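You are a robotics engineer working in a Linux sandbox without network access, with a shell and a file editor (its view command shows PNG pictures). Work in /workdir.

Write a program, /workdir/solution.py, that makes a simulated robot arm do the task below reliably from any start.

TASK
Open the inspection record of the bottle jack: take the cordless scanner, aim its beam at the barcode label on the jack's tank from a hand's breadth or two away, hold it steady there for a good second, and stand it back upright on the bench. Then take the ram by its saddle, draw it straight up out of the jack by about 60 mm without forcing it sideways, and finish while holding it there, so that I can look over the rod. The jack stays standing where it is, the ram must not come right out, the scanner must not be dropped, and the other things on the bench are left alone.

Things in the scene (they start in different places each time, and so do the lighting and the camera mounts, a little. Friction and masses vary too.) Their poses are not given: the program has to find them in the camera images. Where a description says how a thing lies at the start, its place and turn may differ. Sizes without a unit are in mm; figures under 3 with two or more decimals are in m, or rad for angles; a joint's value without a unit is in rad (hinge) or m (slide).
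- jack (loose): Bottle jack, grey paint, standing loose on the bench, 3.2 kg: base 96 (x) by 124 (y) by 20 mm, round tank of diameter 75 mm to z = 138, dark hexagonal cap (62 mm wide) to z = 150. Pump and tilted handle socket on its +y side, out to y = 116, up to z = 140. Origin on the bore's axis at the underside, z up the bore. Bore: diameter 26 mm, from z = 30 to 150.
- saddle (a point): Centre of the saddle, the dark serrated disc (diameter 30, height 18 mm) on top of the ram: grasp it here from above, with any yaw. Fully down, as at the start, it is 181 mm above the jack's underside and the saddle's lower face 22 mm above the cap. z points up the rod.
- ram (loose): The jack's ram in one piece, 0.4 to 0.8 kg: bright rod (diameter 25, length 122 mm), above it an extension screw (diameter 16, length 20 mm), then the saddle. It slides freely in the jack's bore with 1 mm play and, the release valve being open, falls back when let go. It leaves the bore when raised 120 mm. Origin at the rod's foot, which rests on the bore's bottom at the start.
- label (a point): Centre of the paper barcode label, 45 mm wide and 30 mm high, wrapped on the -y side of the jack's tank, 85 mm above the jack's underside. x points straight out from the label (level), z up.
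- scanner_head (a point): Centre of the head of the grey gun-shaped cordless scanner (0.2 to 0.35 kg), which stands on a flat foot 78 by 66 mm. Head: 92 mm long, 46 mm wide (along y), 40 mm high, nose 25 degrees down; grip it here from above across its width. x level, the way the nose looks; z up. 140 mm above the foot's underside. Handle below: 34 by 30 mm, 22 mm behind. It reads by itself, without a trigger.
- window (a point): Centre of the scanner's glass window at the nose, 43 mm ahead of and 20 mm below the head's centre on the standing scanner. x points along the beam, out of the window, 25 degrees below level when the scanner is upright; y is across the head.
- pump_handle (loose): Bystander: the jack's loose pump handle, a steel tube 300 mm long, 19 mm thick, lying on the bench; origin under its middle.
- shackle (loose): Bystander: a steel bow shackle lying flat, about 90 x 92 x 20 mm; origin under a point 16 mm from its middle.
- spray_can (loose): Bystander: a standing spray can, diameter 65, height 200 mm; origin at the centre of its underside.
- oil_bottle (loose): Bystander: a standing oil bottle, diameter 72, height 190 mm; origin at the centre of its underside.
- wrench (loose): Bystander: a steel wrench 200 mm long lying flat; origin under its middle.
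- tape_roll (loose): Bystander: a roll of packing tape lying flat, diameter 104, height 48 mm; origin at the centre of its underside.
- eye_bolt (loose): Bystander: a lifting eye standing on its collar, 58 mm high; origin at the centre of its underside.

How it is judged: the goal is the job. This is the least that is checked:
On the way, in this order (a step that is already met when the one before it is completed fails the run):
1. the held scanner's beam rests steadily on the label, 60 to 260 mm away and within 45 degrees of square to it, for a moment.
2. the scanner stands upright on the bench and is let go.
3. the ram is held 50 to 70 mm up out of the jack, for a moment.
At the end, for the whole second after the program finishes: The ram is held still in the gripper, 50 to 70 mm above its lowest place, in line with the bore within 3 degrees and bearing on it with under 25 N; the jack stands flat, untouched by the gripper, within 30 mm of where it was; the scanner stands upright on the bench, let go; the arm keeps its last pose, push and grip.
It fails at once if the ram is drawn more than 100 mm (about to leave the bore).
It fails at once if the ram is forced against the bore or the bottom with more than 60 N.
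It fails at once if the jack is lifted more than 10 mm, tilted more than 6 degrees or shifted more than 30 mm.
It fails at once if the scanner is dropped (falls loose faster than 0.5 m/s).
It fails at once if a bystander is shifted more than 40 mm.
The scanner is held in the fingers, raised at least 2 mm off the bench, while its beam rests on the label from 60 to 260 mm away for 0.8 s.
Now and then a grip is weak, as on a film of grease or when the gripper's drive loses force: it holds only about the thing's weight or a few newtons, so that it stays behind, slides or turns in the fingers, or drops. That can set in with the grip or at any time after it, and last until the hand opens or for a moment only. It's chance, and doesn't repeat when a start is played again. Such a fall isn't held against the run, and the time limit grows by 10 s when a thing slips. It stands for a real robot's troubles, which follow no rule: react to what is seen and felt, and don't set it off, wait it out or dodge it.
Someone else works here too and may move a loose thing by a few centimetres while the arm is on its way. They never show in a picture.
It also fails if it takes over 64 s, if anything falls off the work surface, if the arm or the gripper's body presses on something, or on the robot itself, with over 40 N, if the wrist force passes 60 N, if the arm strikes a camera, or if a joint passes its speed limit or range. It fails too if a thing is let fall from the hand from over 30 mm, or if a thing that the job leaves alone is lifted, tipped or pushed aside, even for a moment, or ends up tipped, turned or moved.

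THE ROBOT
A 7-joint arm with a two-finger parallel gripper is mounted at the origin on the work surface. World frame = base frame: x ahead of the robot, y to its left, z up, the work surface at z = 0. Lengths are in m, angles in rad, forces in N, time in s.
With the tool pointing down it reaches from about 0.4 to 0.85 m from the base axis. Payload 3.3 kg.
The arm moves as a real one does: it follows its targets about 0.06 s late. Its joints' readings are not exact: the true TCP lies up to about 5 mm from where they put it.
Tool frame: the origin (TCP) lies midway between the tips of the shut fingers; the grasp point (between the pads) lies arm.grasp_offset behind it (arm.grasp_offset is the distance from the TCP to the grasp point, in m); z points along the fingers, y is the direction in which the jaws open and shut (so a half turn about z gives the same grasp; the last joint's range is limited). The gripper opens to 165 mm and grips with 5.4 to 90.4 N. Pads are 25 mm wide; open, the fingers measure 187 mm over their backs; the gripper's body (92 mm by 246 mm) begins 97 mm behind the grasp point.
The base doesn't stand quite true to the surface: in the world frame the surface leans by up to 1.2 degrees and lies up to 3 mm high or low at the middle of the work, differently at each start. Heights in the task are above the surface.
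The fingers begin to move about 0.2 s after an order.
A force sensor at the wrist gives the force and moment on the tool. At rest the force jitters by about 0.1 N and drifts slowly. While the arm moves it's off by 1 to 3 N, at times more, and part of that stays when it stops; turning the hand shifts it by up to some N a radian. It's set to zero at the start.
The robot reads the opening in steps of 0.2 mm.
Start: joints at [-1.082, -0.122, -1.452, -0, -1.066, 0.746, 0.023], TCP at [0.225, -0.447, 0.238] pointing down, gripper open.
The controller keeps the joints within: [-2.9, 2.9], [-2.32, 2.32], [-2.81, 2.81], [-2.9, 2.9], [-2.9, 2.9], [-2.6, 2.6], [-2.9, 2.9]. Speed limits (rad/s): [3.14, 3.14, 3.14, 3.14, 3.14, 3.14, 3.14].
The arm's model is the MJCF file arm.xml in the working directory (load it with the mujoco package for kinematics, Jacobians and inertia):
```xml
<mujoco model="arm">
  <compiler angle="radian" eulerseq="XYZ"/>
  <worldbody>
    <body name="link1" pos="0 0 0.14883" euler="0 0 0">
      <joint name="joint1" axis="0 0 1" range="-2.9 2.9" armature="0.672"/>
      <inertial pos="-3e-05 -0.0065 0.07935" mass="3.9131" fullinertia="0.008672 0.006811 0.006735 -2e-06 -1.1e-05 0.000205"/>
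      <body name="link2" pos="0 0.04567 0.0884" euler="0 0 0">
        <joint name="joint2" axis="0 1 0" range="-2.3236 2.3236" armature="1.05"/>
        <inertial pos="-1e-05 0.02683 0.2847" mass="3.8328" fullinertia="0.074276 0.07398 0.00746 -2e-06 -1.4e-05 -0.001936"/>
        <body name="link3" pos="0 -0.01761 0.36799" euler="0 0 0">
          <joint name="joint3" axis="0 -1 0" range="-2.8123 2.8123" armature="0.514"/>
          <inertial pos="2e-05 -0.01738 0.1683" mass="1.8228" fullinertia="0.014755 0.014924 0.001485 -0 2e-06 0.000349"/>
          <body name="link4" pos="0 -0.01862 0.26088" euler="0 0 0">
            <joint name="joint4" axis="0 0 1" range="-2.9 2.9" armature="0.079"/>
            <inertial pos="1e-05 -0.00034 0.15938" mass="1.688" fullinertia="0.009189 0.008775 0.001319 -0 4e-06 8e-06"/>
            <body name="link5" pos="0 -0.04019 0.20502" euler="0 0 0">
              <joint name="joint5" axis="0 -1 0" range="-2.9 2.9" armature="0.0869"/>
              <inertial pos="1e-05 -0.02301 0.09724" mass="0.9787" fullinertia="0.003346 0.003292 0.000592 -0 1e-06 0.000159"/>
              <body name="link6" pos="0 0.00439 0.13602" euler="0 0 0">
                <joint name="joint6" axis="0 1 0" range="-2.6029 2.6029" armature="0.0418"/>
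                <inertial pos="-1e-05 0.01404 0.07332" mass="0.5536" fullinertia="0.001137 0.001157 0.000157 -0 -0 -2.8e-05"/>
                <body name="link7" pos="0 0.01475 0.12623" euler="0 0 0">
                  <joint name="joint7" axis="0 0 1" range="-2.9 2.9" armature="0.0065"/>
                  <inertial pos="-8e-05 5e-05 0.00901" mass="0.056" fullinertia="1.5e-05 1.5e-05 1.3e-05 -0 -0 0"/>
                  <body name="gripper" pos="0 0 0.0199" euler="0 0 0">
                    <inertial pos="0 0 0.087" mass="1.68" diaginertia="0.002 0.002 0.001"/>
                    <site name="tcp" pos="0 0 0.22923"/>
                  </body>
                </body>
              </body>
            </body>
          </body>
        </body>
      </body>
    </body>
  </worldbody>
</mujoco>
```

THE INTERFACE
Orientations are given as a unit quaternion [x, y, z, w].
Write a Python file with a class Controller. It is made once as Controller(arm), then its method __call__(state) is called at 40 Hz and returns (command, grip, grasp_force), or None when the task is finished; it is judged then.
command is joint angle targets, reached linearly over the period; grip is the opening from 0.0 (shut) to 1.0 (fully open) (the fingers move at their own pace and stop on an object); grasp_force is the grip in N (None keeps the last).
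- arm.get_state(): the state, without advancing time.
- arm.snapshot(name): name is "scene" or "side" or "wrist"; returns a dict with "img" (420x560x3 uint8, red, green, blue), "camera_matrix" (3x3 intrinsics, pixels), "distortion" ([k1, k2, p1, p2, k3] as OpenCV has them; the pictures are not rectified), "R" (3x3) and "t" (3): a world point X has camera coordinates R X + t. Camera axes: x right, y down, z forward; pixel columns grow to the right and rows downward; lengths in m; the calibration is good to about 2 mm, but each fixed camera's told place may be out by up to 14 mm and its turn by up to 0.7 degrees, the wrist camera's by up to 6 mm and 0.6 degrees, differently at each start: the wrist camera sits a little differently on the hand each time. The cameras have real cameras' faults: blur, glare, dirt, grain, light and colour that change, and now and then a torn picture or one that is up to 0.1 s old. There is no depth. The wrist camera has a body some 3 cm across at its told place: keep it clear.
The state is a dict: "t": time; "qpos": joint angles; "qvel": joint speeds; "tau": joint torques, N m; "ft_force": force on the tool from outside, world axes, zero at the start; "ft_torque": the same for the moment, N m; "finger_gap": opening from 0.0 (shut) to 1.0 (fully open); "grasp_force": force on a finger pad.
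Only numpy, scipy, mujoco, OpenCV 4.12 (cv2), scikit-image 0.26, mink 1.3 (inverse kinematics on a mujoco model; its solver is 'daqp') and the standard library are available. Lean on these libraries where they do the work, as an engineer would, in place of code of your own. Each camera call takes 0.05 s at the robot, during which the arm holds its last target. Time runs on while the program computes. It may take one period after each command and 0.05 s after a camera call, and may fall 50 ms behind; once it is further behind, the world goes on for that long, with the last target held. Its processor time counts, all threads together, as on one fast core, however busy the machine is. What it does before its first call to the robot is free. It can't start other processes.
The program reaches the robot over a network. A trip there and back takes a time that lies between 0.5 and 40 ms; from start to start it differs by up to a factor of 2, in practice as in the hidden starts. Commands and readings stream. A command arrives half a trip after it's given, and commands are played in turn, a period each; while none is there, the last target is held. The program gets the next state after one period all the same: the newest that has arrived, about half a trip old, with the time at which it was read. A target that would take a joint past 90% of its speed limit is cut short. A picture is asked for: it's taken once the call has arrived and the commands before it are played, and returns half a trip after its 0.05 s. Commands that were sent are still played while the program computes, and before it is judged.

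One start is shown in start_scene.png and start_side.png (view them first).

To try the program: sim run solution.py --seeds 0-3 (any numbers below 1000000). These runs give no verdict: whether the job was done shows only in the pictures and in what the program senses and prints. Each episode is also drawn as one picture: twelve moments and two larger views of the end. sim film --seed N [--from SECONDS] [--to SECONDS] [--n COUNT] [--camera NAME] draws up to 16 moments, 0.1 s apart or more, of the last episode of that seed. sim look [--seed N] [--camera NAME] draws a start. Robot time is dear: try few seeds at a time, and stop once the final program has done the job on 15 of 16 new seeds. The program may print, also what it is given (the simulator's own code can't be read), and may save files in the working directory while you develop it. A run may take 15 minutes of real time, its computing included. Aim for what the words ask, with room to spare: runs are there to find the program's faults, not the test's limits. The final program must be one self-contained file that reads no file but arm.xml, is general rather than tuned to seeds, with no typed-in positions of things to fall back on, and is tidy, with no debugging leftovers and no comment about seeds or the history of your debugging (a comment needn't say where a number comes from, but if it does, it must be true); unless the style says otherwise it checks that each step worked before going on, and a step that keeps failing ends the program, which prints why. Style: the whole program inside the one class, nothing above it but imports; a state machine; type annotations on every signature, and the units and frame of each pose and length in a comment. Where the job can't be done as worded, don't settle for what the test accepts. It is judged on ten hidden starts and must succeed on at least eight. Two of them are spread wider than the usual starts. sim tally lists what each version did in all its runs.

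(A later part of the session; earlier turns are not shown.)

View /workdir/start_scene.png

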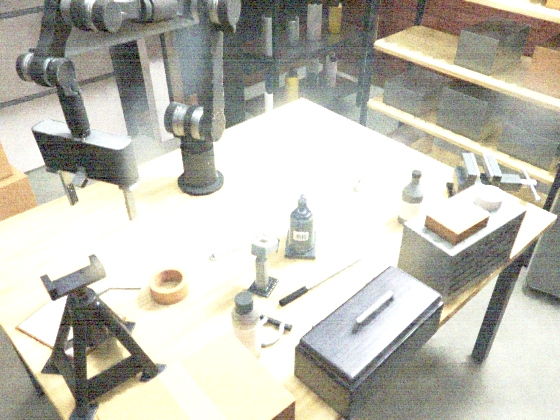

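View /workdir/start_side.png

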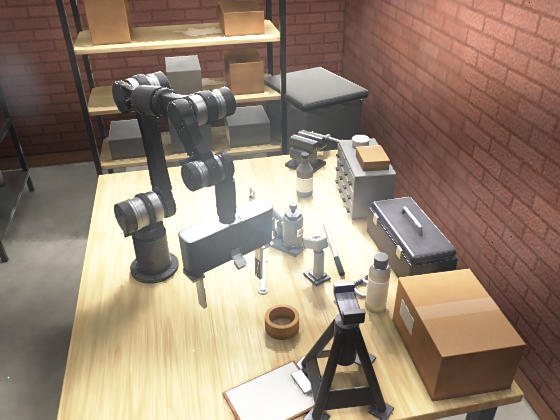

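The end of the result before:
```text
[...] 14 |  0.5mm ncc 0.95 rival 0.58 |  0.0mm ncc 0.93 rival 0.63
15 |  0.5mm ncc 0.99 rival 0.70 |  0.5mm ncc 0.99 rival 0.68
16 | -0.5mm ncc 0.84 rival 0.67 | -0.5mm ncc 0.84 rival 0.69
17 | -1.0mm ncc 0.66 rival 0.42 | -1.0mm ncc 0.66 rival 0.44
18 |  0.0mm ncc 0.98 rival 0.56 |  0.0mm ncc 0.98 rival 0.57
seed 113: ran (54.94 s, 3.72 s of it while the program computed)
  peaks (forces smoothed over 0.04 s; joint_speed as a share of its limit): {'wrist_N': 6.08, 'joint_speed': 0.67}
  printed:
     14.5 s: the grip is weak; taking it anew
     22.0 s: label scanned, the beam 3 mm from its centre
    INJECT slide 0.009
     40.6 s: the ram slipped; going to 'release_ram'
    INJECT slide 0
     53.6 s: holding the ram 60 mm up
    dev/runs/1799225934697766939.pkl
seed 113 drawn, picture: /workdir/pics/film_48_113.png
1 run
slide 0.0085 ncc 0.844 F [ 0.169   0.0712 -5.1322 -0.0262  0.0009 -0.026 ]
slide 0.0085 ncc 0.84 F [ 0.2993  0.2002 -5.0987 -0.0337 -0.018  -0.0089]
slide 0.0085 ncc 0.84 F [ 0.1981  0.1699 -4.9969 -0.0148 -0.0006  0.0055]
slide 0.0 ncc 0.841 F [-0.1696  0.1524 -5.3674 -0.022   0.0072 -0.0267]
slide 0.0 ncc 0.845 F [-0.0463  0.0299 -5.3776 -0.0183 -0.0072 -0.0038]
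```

```bash
cd /workdir; sim run solution.py --seeds 200-207 | grep -v "drawn, picture"
```

```text
seed 200: ran (63.26 s, 5.04 s of it while the program computed)
  peaks (forces smoothed over 0.04 s; joint_speed as a share of its limit): {'wrist_N': 6.79, 'joint_speed': 0.78}
  printed:
     17.2 s: the scanner slipped when lifted; going to 'release_scanner'
     23.7 s: the grip is weak; taking it anew
     33.6 s: label scanned, the beam 2 mm from its centre
     51.5 s: the ram slipped; going to 'release_ram'
     61.9 s: holding the ram 60 mm up
seed 201: ran (39.72 s, 4.2 s of it while the program computed)
  peaks (forces smoothed over 0.04 s; joint_speed as a share of its limit): {'wrist_N': 7.53, 'joint_speed': 0.76}
  printed:
     15.4 s: the grip is weak; taking it anew
     21.9 s: label scanned, the beam 1 mm from its centre
     38.4 s: holding the ram 60 mm up
seed 202: ran (40.98 s, 4.33 s of it while the program computed)
  peaks (forces smoothed over 0.04 s; joint_speed as a share of its limit): {'wrist_N': 7.81, 'joint_speed': 0.71}
  printed:
     22.3 s: label scanned, the beam 2 mm from its centre
     39.6 s: holding the ram 60 mm up
seed 203: ran (41.28 s, 3.74 s of it while the program computed)
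  peaks (forces smoothed over 0.04 s; joint_speed as a share of its limit): {'wrist_N': 7.49, 'joint_speed': 0.75}; upsets: ['scanner was moved 23 mm at 11.7 s']
  printed:
     22.4 s: label scanned, the beam 3 mm from its centre
     40.0 s: holding the ram 60 mm up
seed 204: ran (46.08 s, 3.95 s of it while the program computed)
  peaks (forces smoothed over 0.04 s; joint_speed as a share of its limit): {'wrist_N': 6.32, 'joint_speed': 0.74}
  printed:
     25.3 s: label scanned, the beam 2 mm from its centre
     38.8 s: the grip is weak; taking it anew
     44.7 s: holding the ram 60 mm up
seed 205: ran (49.17 s, 4.46 s of it while the program computed)
  peaks (forces smoothed over 0.04 s; joint_speed as a share of its limit): {'wrist_N': 6.28, 'joint_speed': 0.67}; upsets: ['scanner was moved 21 mm at 11.8 s']
  printed:
     17.7 s: the scanner slipped when lifted; going to 'release_scanner'
     31.1 s: label scanned, the beam 1 mm from its centre
     47.8 s: holding the ram 59 mm up
seed 206: ran (42.41 s, 4.33 s of it while the program computed)
  peaks (forces smoothed over 0.04 s; joint_speed as a share of its limit): {'wrist_N': 7.75, 'joint_speed': 0.73}; upsets: ['scanner was moved 22 mm at 12.1 s']
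  printed:
     23.9 s: label scanned, the beam 1 mm from its centre
     41.1 s: holding the ram 60 mm up
seed 207: ran (37.98 s, 3.55 s of it while the program computed)
  peaks (forces smoothed over 0.04 s; joint_speed as a share of its limit): {'wrist_N': 7.66, 'joint_speed': 0.75}; upsets: ['scanner was moved 16 mm at 10.4 s']
  printed:
     20.4 s: label scanned, the beam 1 mm from its centre
     36.6 s: holding the ram 60 mm up
8 run
```

```bash
cd /workdir; sim run solution.py --seeds 208-215 | grep -v "drawn, picture"; python - <<'E'
import cv2,glob,numpy as np
for k,r in enumerate((range(200,208),range(208,216))):
    t=[]
    for s in r:
        im=cv2.imread(glob.glob(f'pics/film_*_{s}.png')[0])
        x=np.hstack([np.vstack([im[:225,:300],im[450:675,900:]]),im[675:,690:1190]]);cv2.putText(x,str(s),(310,40),0,1,(0,255,255),2);t.append(x)
    cv2.imwrite(f'dev/m{k}.png',np.vstack([np.hstack(t[i:i+2]) for i in range(0,8,2)]))
E
sim film --seed 200 --from 47 --to 52.5 --n 12 --camera wrist; cp $(ls -t pics/part_*_200.png | head -1) dev/m2.png; sim tally solution.py
```

View /workdir/dev/m0.png

View /workdir/dev/m1.png

View /workdir/dev/m2.png

```text
seed 208: ran (44.94 s, 4.53 s of it while the program computed)
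  peaks (forces smoothed over 0.04 s; joint_speed as a share of its limit): {'wrist_N': 7.49, 'joint_speed': 0.68}
  printed:
     25.5 s: label scanned, the beam 2 mm from its centre
     43.6 s: holding the ram 60 mm up
seed 209: ran (39.24 s, 4.04 s of it while the program computed)
  peaks (forces smoothed over 0.04 s; joint_speed as a share of its limit): {'wrist_N': 5.79, 'joint_speed': 0.77}
  printed:
     20.9 s: label scanned, the beam 2 mm from its centre
     37.9 s: holding the ram 59 mm up
seed 210: ran (43.89 s, 4.18 s of it while the program computed)
  peaks (forces smoothed over 0.04 s; joint_speed as a share of its limit): {'wrist_N': 7.81, 'joint_speed': 0.82}; upsets: ['scanner was moved 23 mm at 11.8 s']
  printed:
     16.3 s: the grip is weak; taking it anew
     24.5 s: label scanned, the beam 0 mm from its centre
     42.6 s: holding the ram 60 mm up
seed 211: ran (41.97 s, 4.47 s of it while the program computed)
  peaks (forces smoothed over 0.04 s; joint_speed as a share of its limit): {'wrist_N': 5.63, 'joint_speed': 0.69}; upsets: ['scanner was moved 22 mm at 12.2 s']
  printed:
     16.7 s: the grip is weak; taking it anew
     23.8 s: label scanned, the beam 0 mm from its centre
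     40.6 s: holding the ram 60 mm up
seed 212: ran (34.98 s, 2.56 s of it while the program computed)
  peaks (forces smoothed over 0.04 s; joint_speed as a share of its limit): {'wrist_N': 6.71, 'joint_speed': 0.74}
  printed:
     17.9 s: label scanned, the beam 0 mm from its centre
     33.6 s: holding the ram 60 mm up
seed 213: ran (54.09 s, 2.82 s of it while the program computed)
  peaks (forces smoothed over 0.04 s; joint_speed as a share of its limit): {'wrist_N': 7.6, 'joint_speed': 0.67}
  printed:
     22.3 s: label scanned, the beam 2 mm from its centre
     42.2 s: the ram slipped; going to 'release_ram'
     52.8 s: holding the ram 60 mm up
seed 214: ran (42.53 s, 2.63 s of it while the program computed)
  peaks (forces smoothed over 0.04 s; joint_speed as a share of its limit): {'wrist_N': 8.8, 'joint_speed': 0.78}; upsets: ['scanner was moved 24 mm at 10.3 s']
  printed:
     22.1 s: label scanned, the beam 1 mm from its centre
     41.2 s: holding the ram 60 mm up
seed 215: ran (44.16 s, 2.78 s of it while the program computed)
  peaks (forces smoothed over 0.04 s; joint_speed as a share of its limit): {'wrist_N': 5.35, 'joint_speed': 0.76}; upsets: ['scanner was moved 25 mm at 10.8 s']
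  printed:
     23.2 s: label scanned, the beam 3 mm from its centre
     42.8 s: holding the ram 59 mm up
8 run
picture: /workdir/pics/part_3_200.png
versions 1-3: 4 runs
version 4, dev/p3.py: 6 runs, on seeds 0,3-7; peak wrist force 4 N, highest fall 0 mm, largest shift of a thing to be left alone 0 mm
version 5, dev/logged.py: 1 runs, on seeds 2; peak wrist force 6 N, highest fall 0 mm, largest shift of a thing to be left alone 0 mm
version 6, dev/logged.py: 6 runs, on seeds 0-1,3-5,7; peak wrist force 9 N, highest fall 13 mm, largest shift of a thing to be left alone 0 mm
version 7, dev/logged.py: 8 runs, on seeds 8-15; peak wrist force 8 N, highest fall 0 mm, largest shift of a thing to be left alone 0 mm
version 8, dev/logged.py: 1 runs, on seeds 16; peak wrist force 5 N, highest fall 20 mm, largest shift of a thing to be left alone 0 mm
version 9, dev/logged.py: 1 runs, on seeds 17; peak wrist force 8 N, highest fall 16 mm, largest shift of a thing to be left alone 0 mm
version 10, dev/logged.py: 1 runs, on seeds 18; peak wrist force 8 N, highest fall 0 mm, largest shift of a thing to be left alone 0 mm
version 11, dev/logged.py: 1 runs, on seeds 1; peak wrist force 6 N, highest fall 0 mm, largest shift of a thing to be left alone 0 mm
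version 12, solution.py: 16 runs, on seeds 100-115; peak wrist force 9 N, highest fall 0 mm, largest shift of a thing to be left alone 0 mm
version 13, dev/logged.py: 2 runs, on seeds 113,115; peak wrist force 8 N, highest fall 0 mm, largest shift of a thing to be left alone 0 mm
version 14, dev/logged.py: 1 runs, on seeds 113; peak wrist force 6 N, highest fall 0 mm, largest shift of a thing to be left alone 0 mm
version 15, solution.py as it stands: 16 runs, on seeds 200-215; peak wrist force 9 N, highest fall 0 mm, largest shift of a thing to be left alone 0 mm
```

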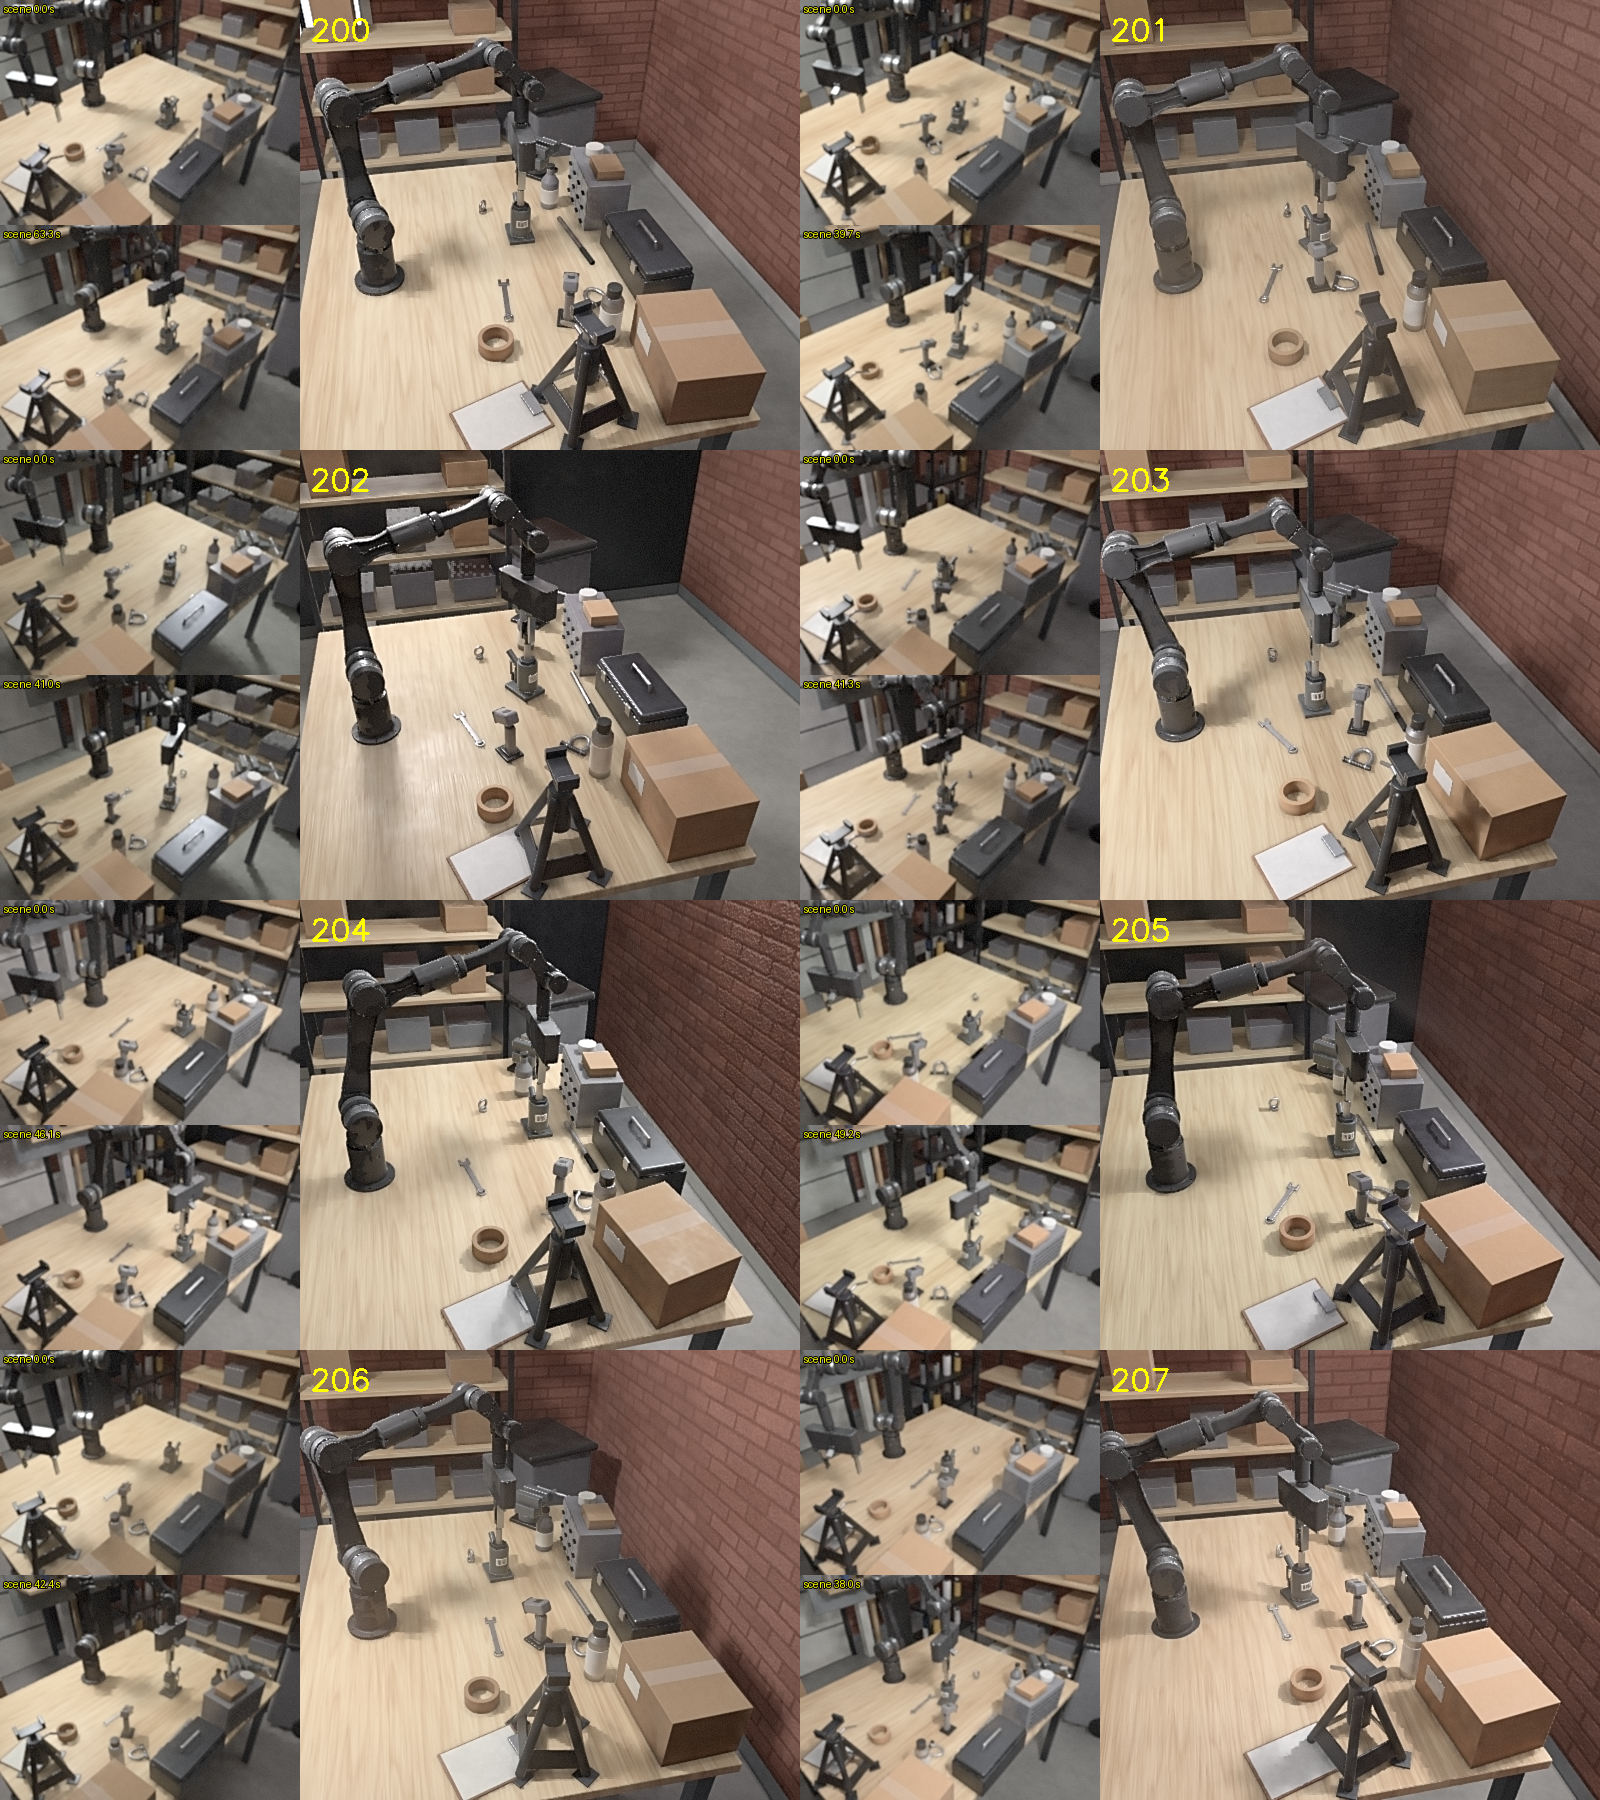

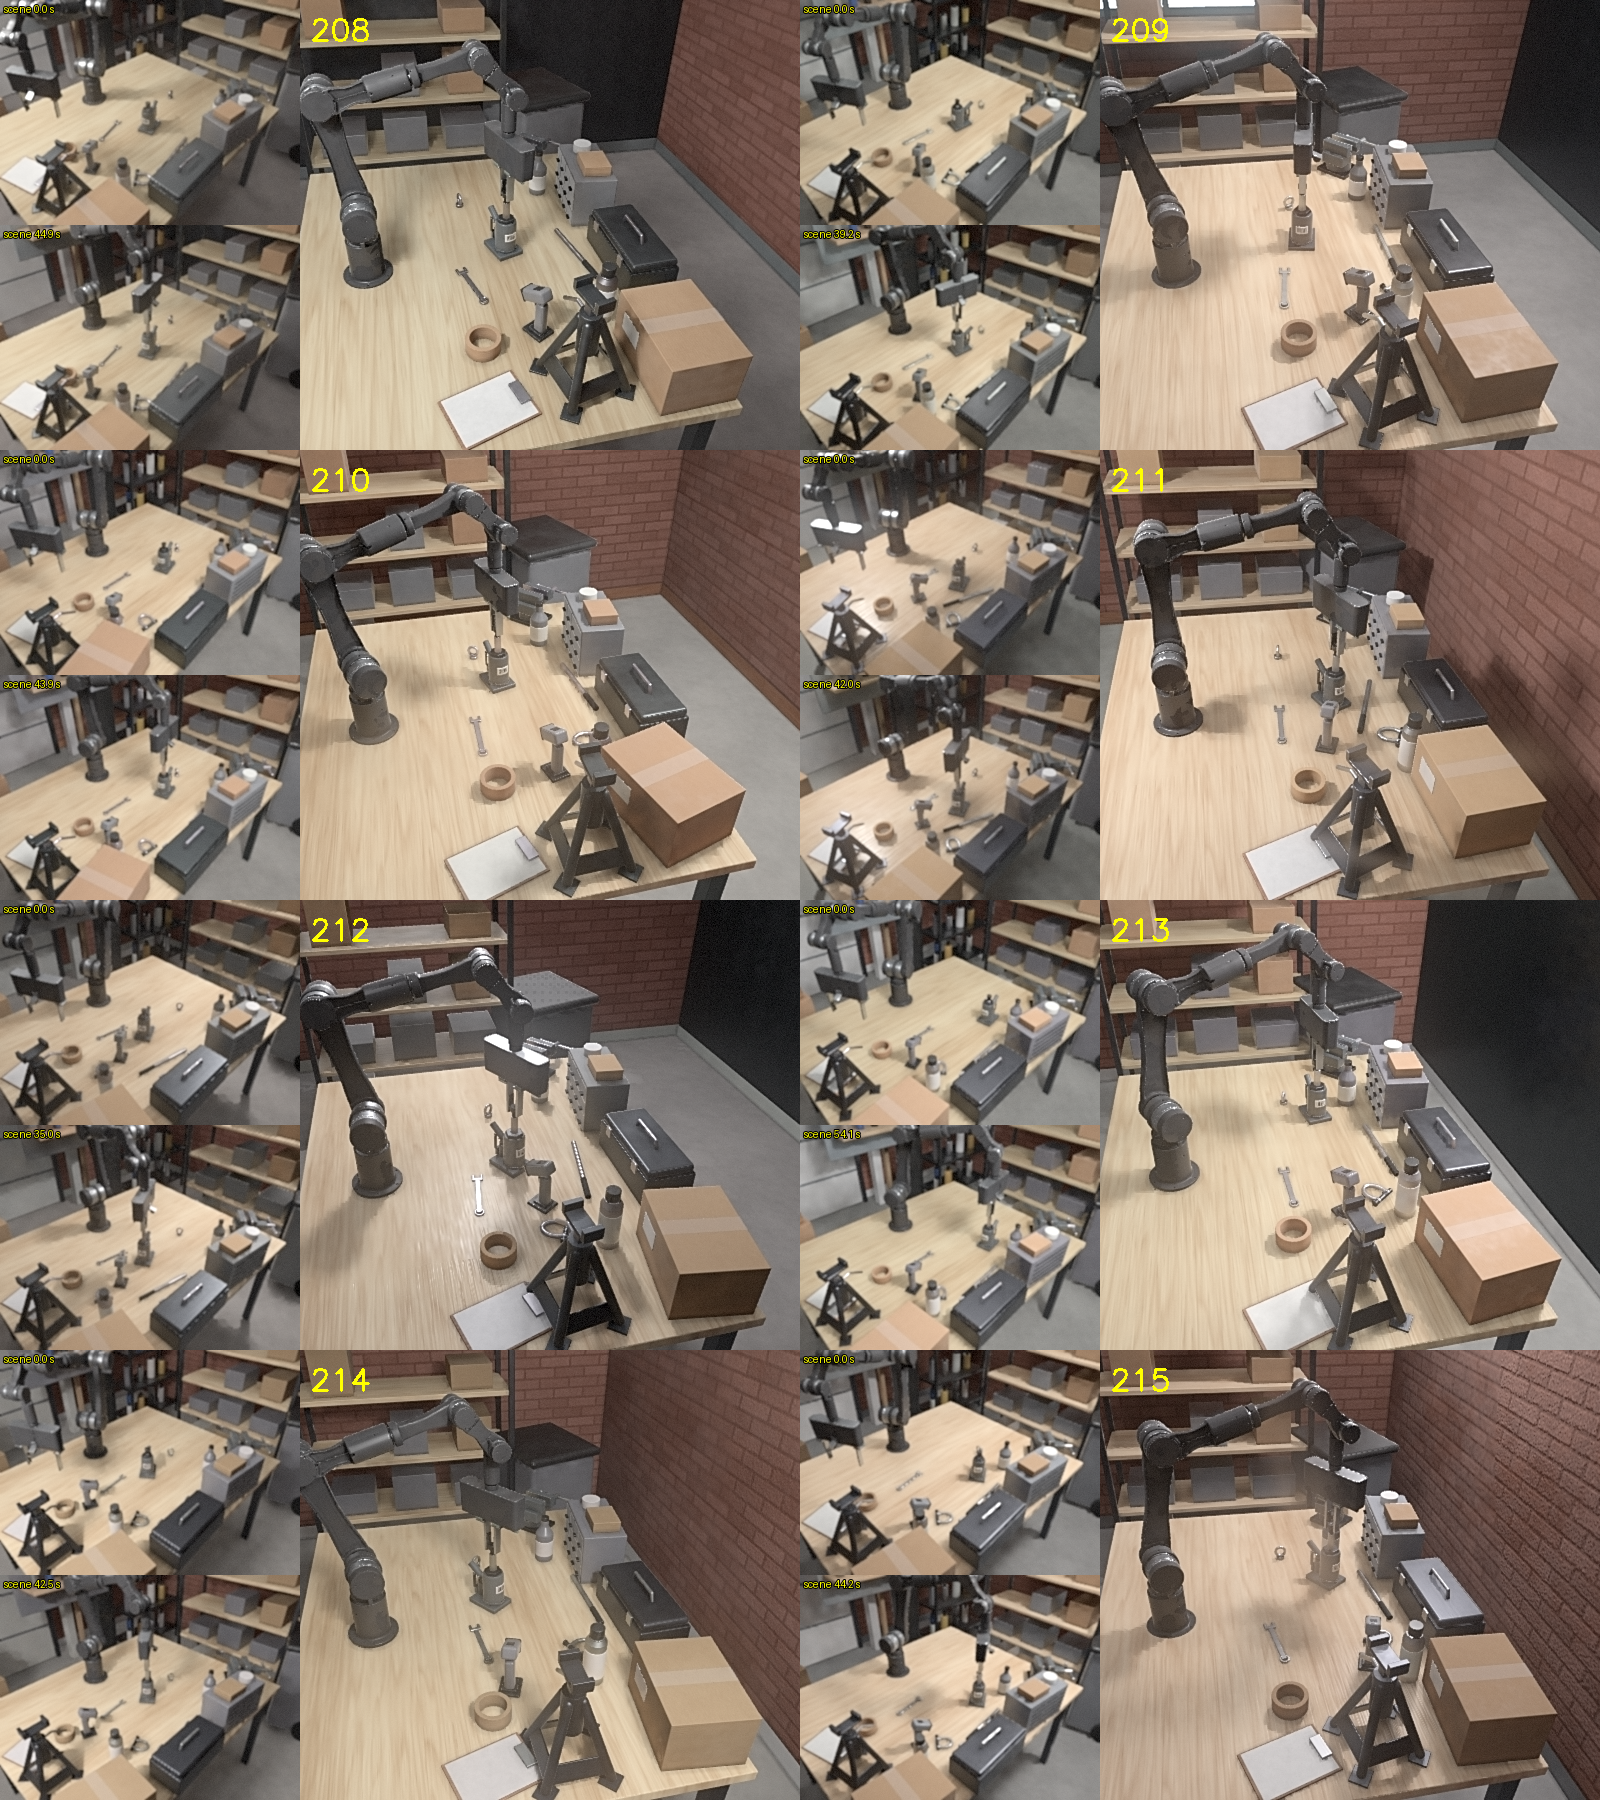

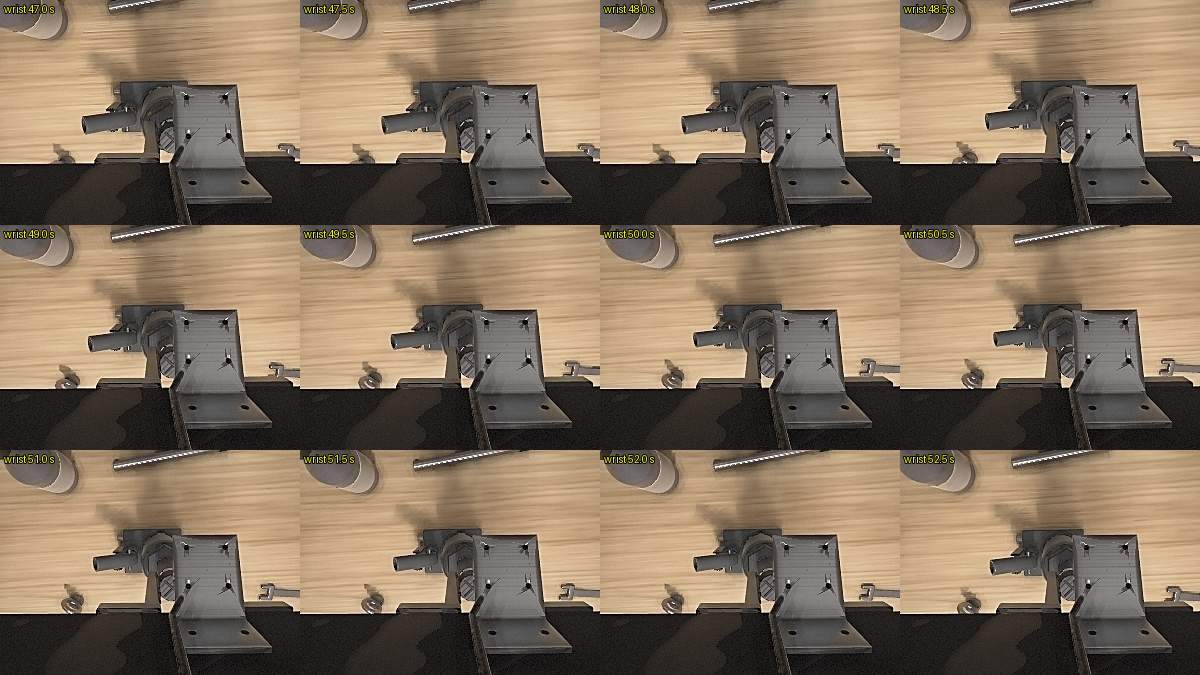

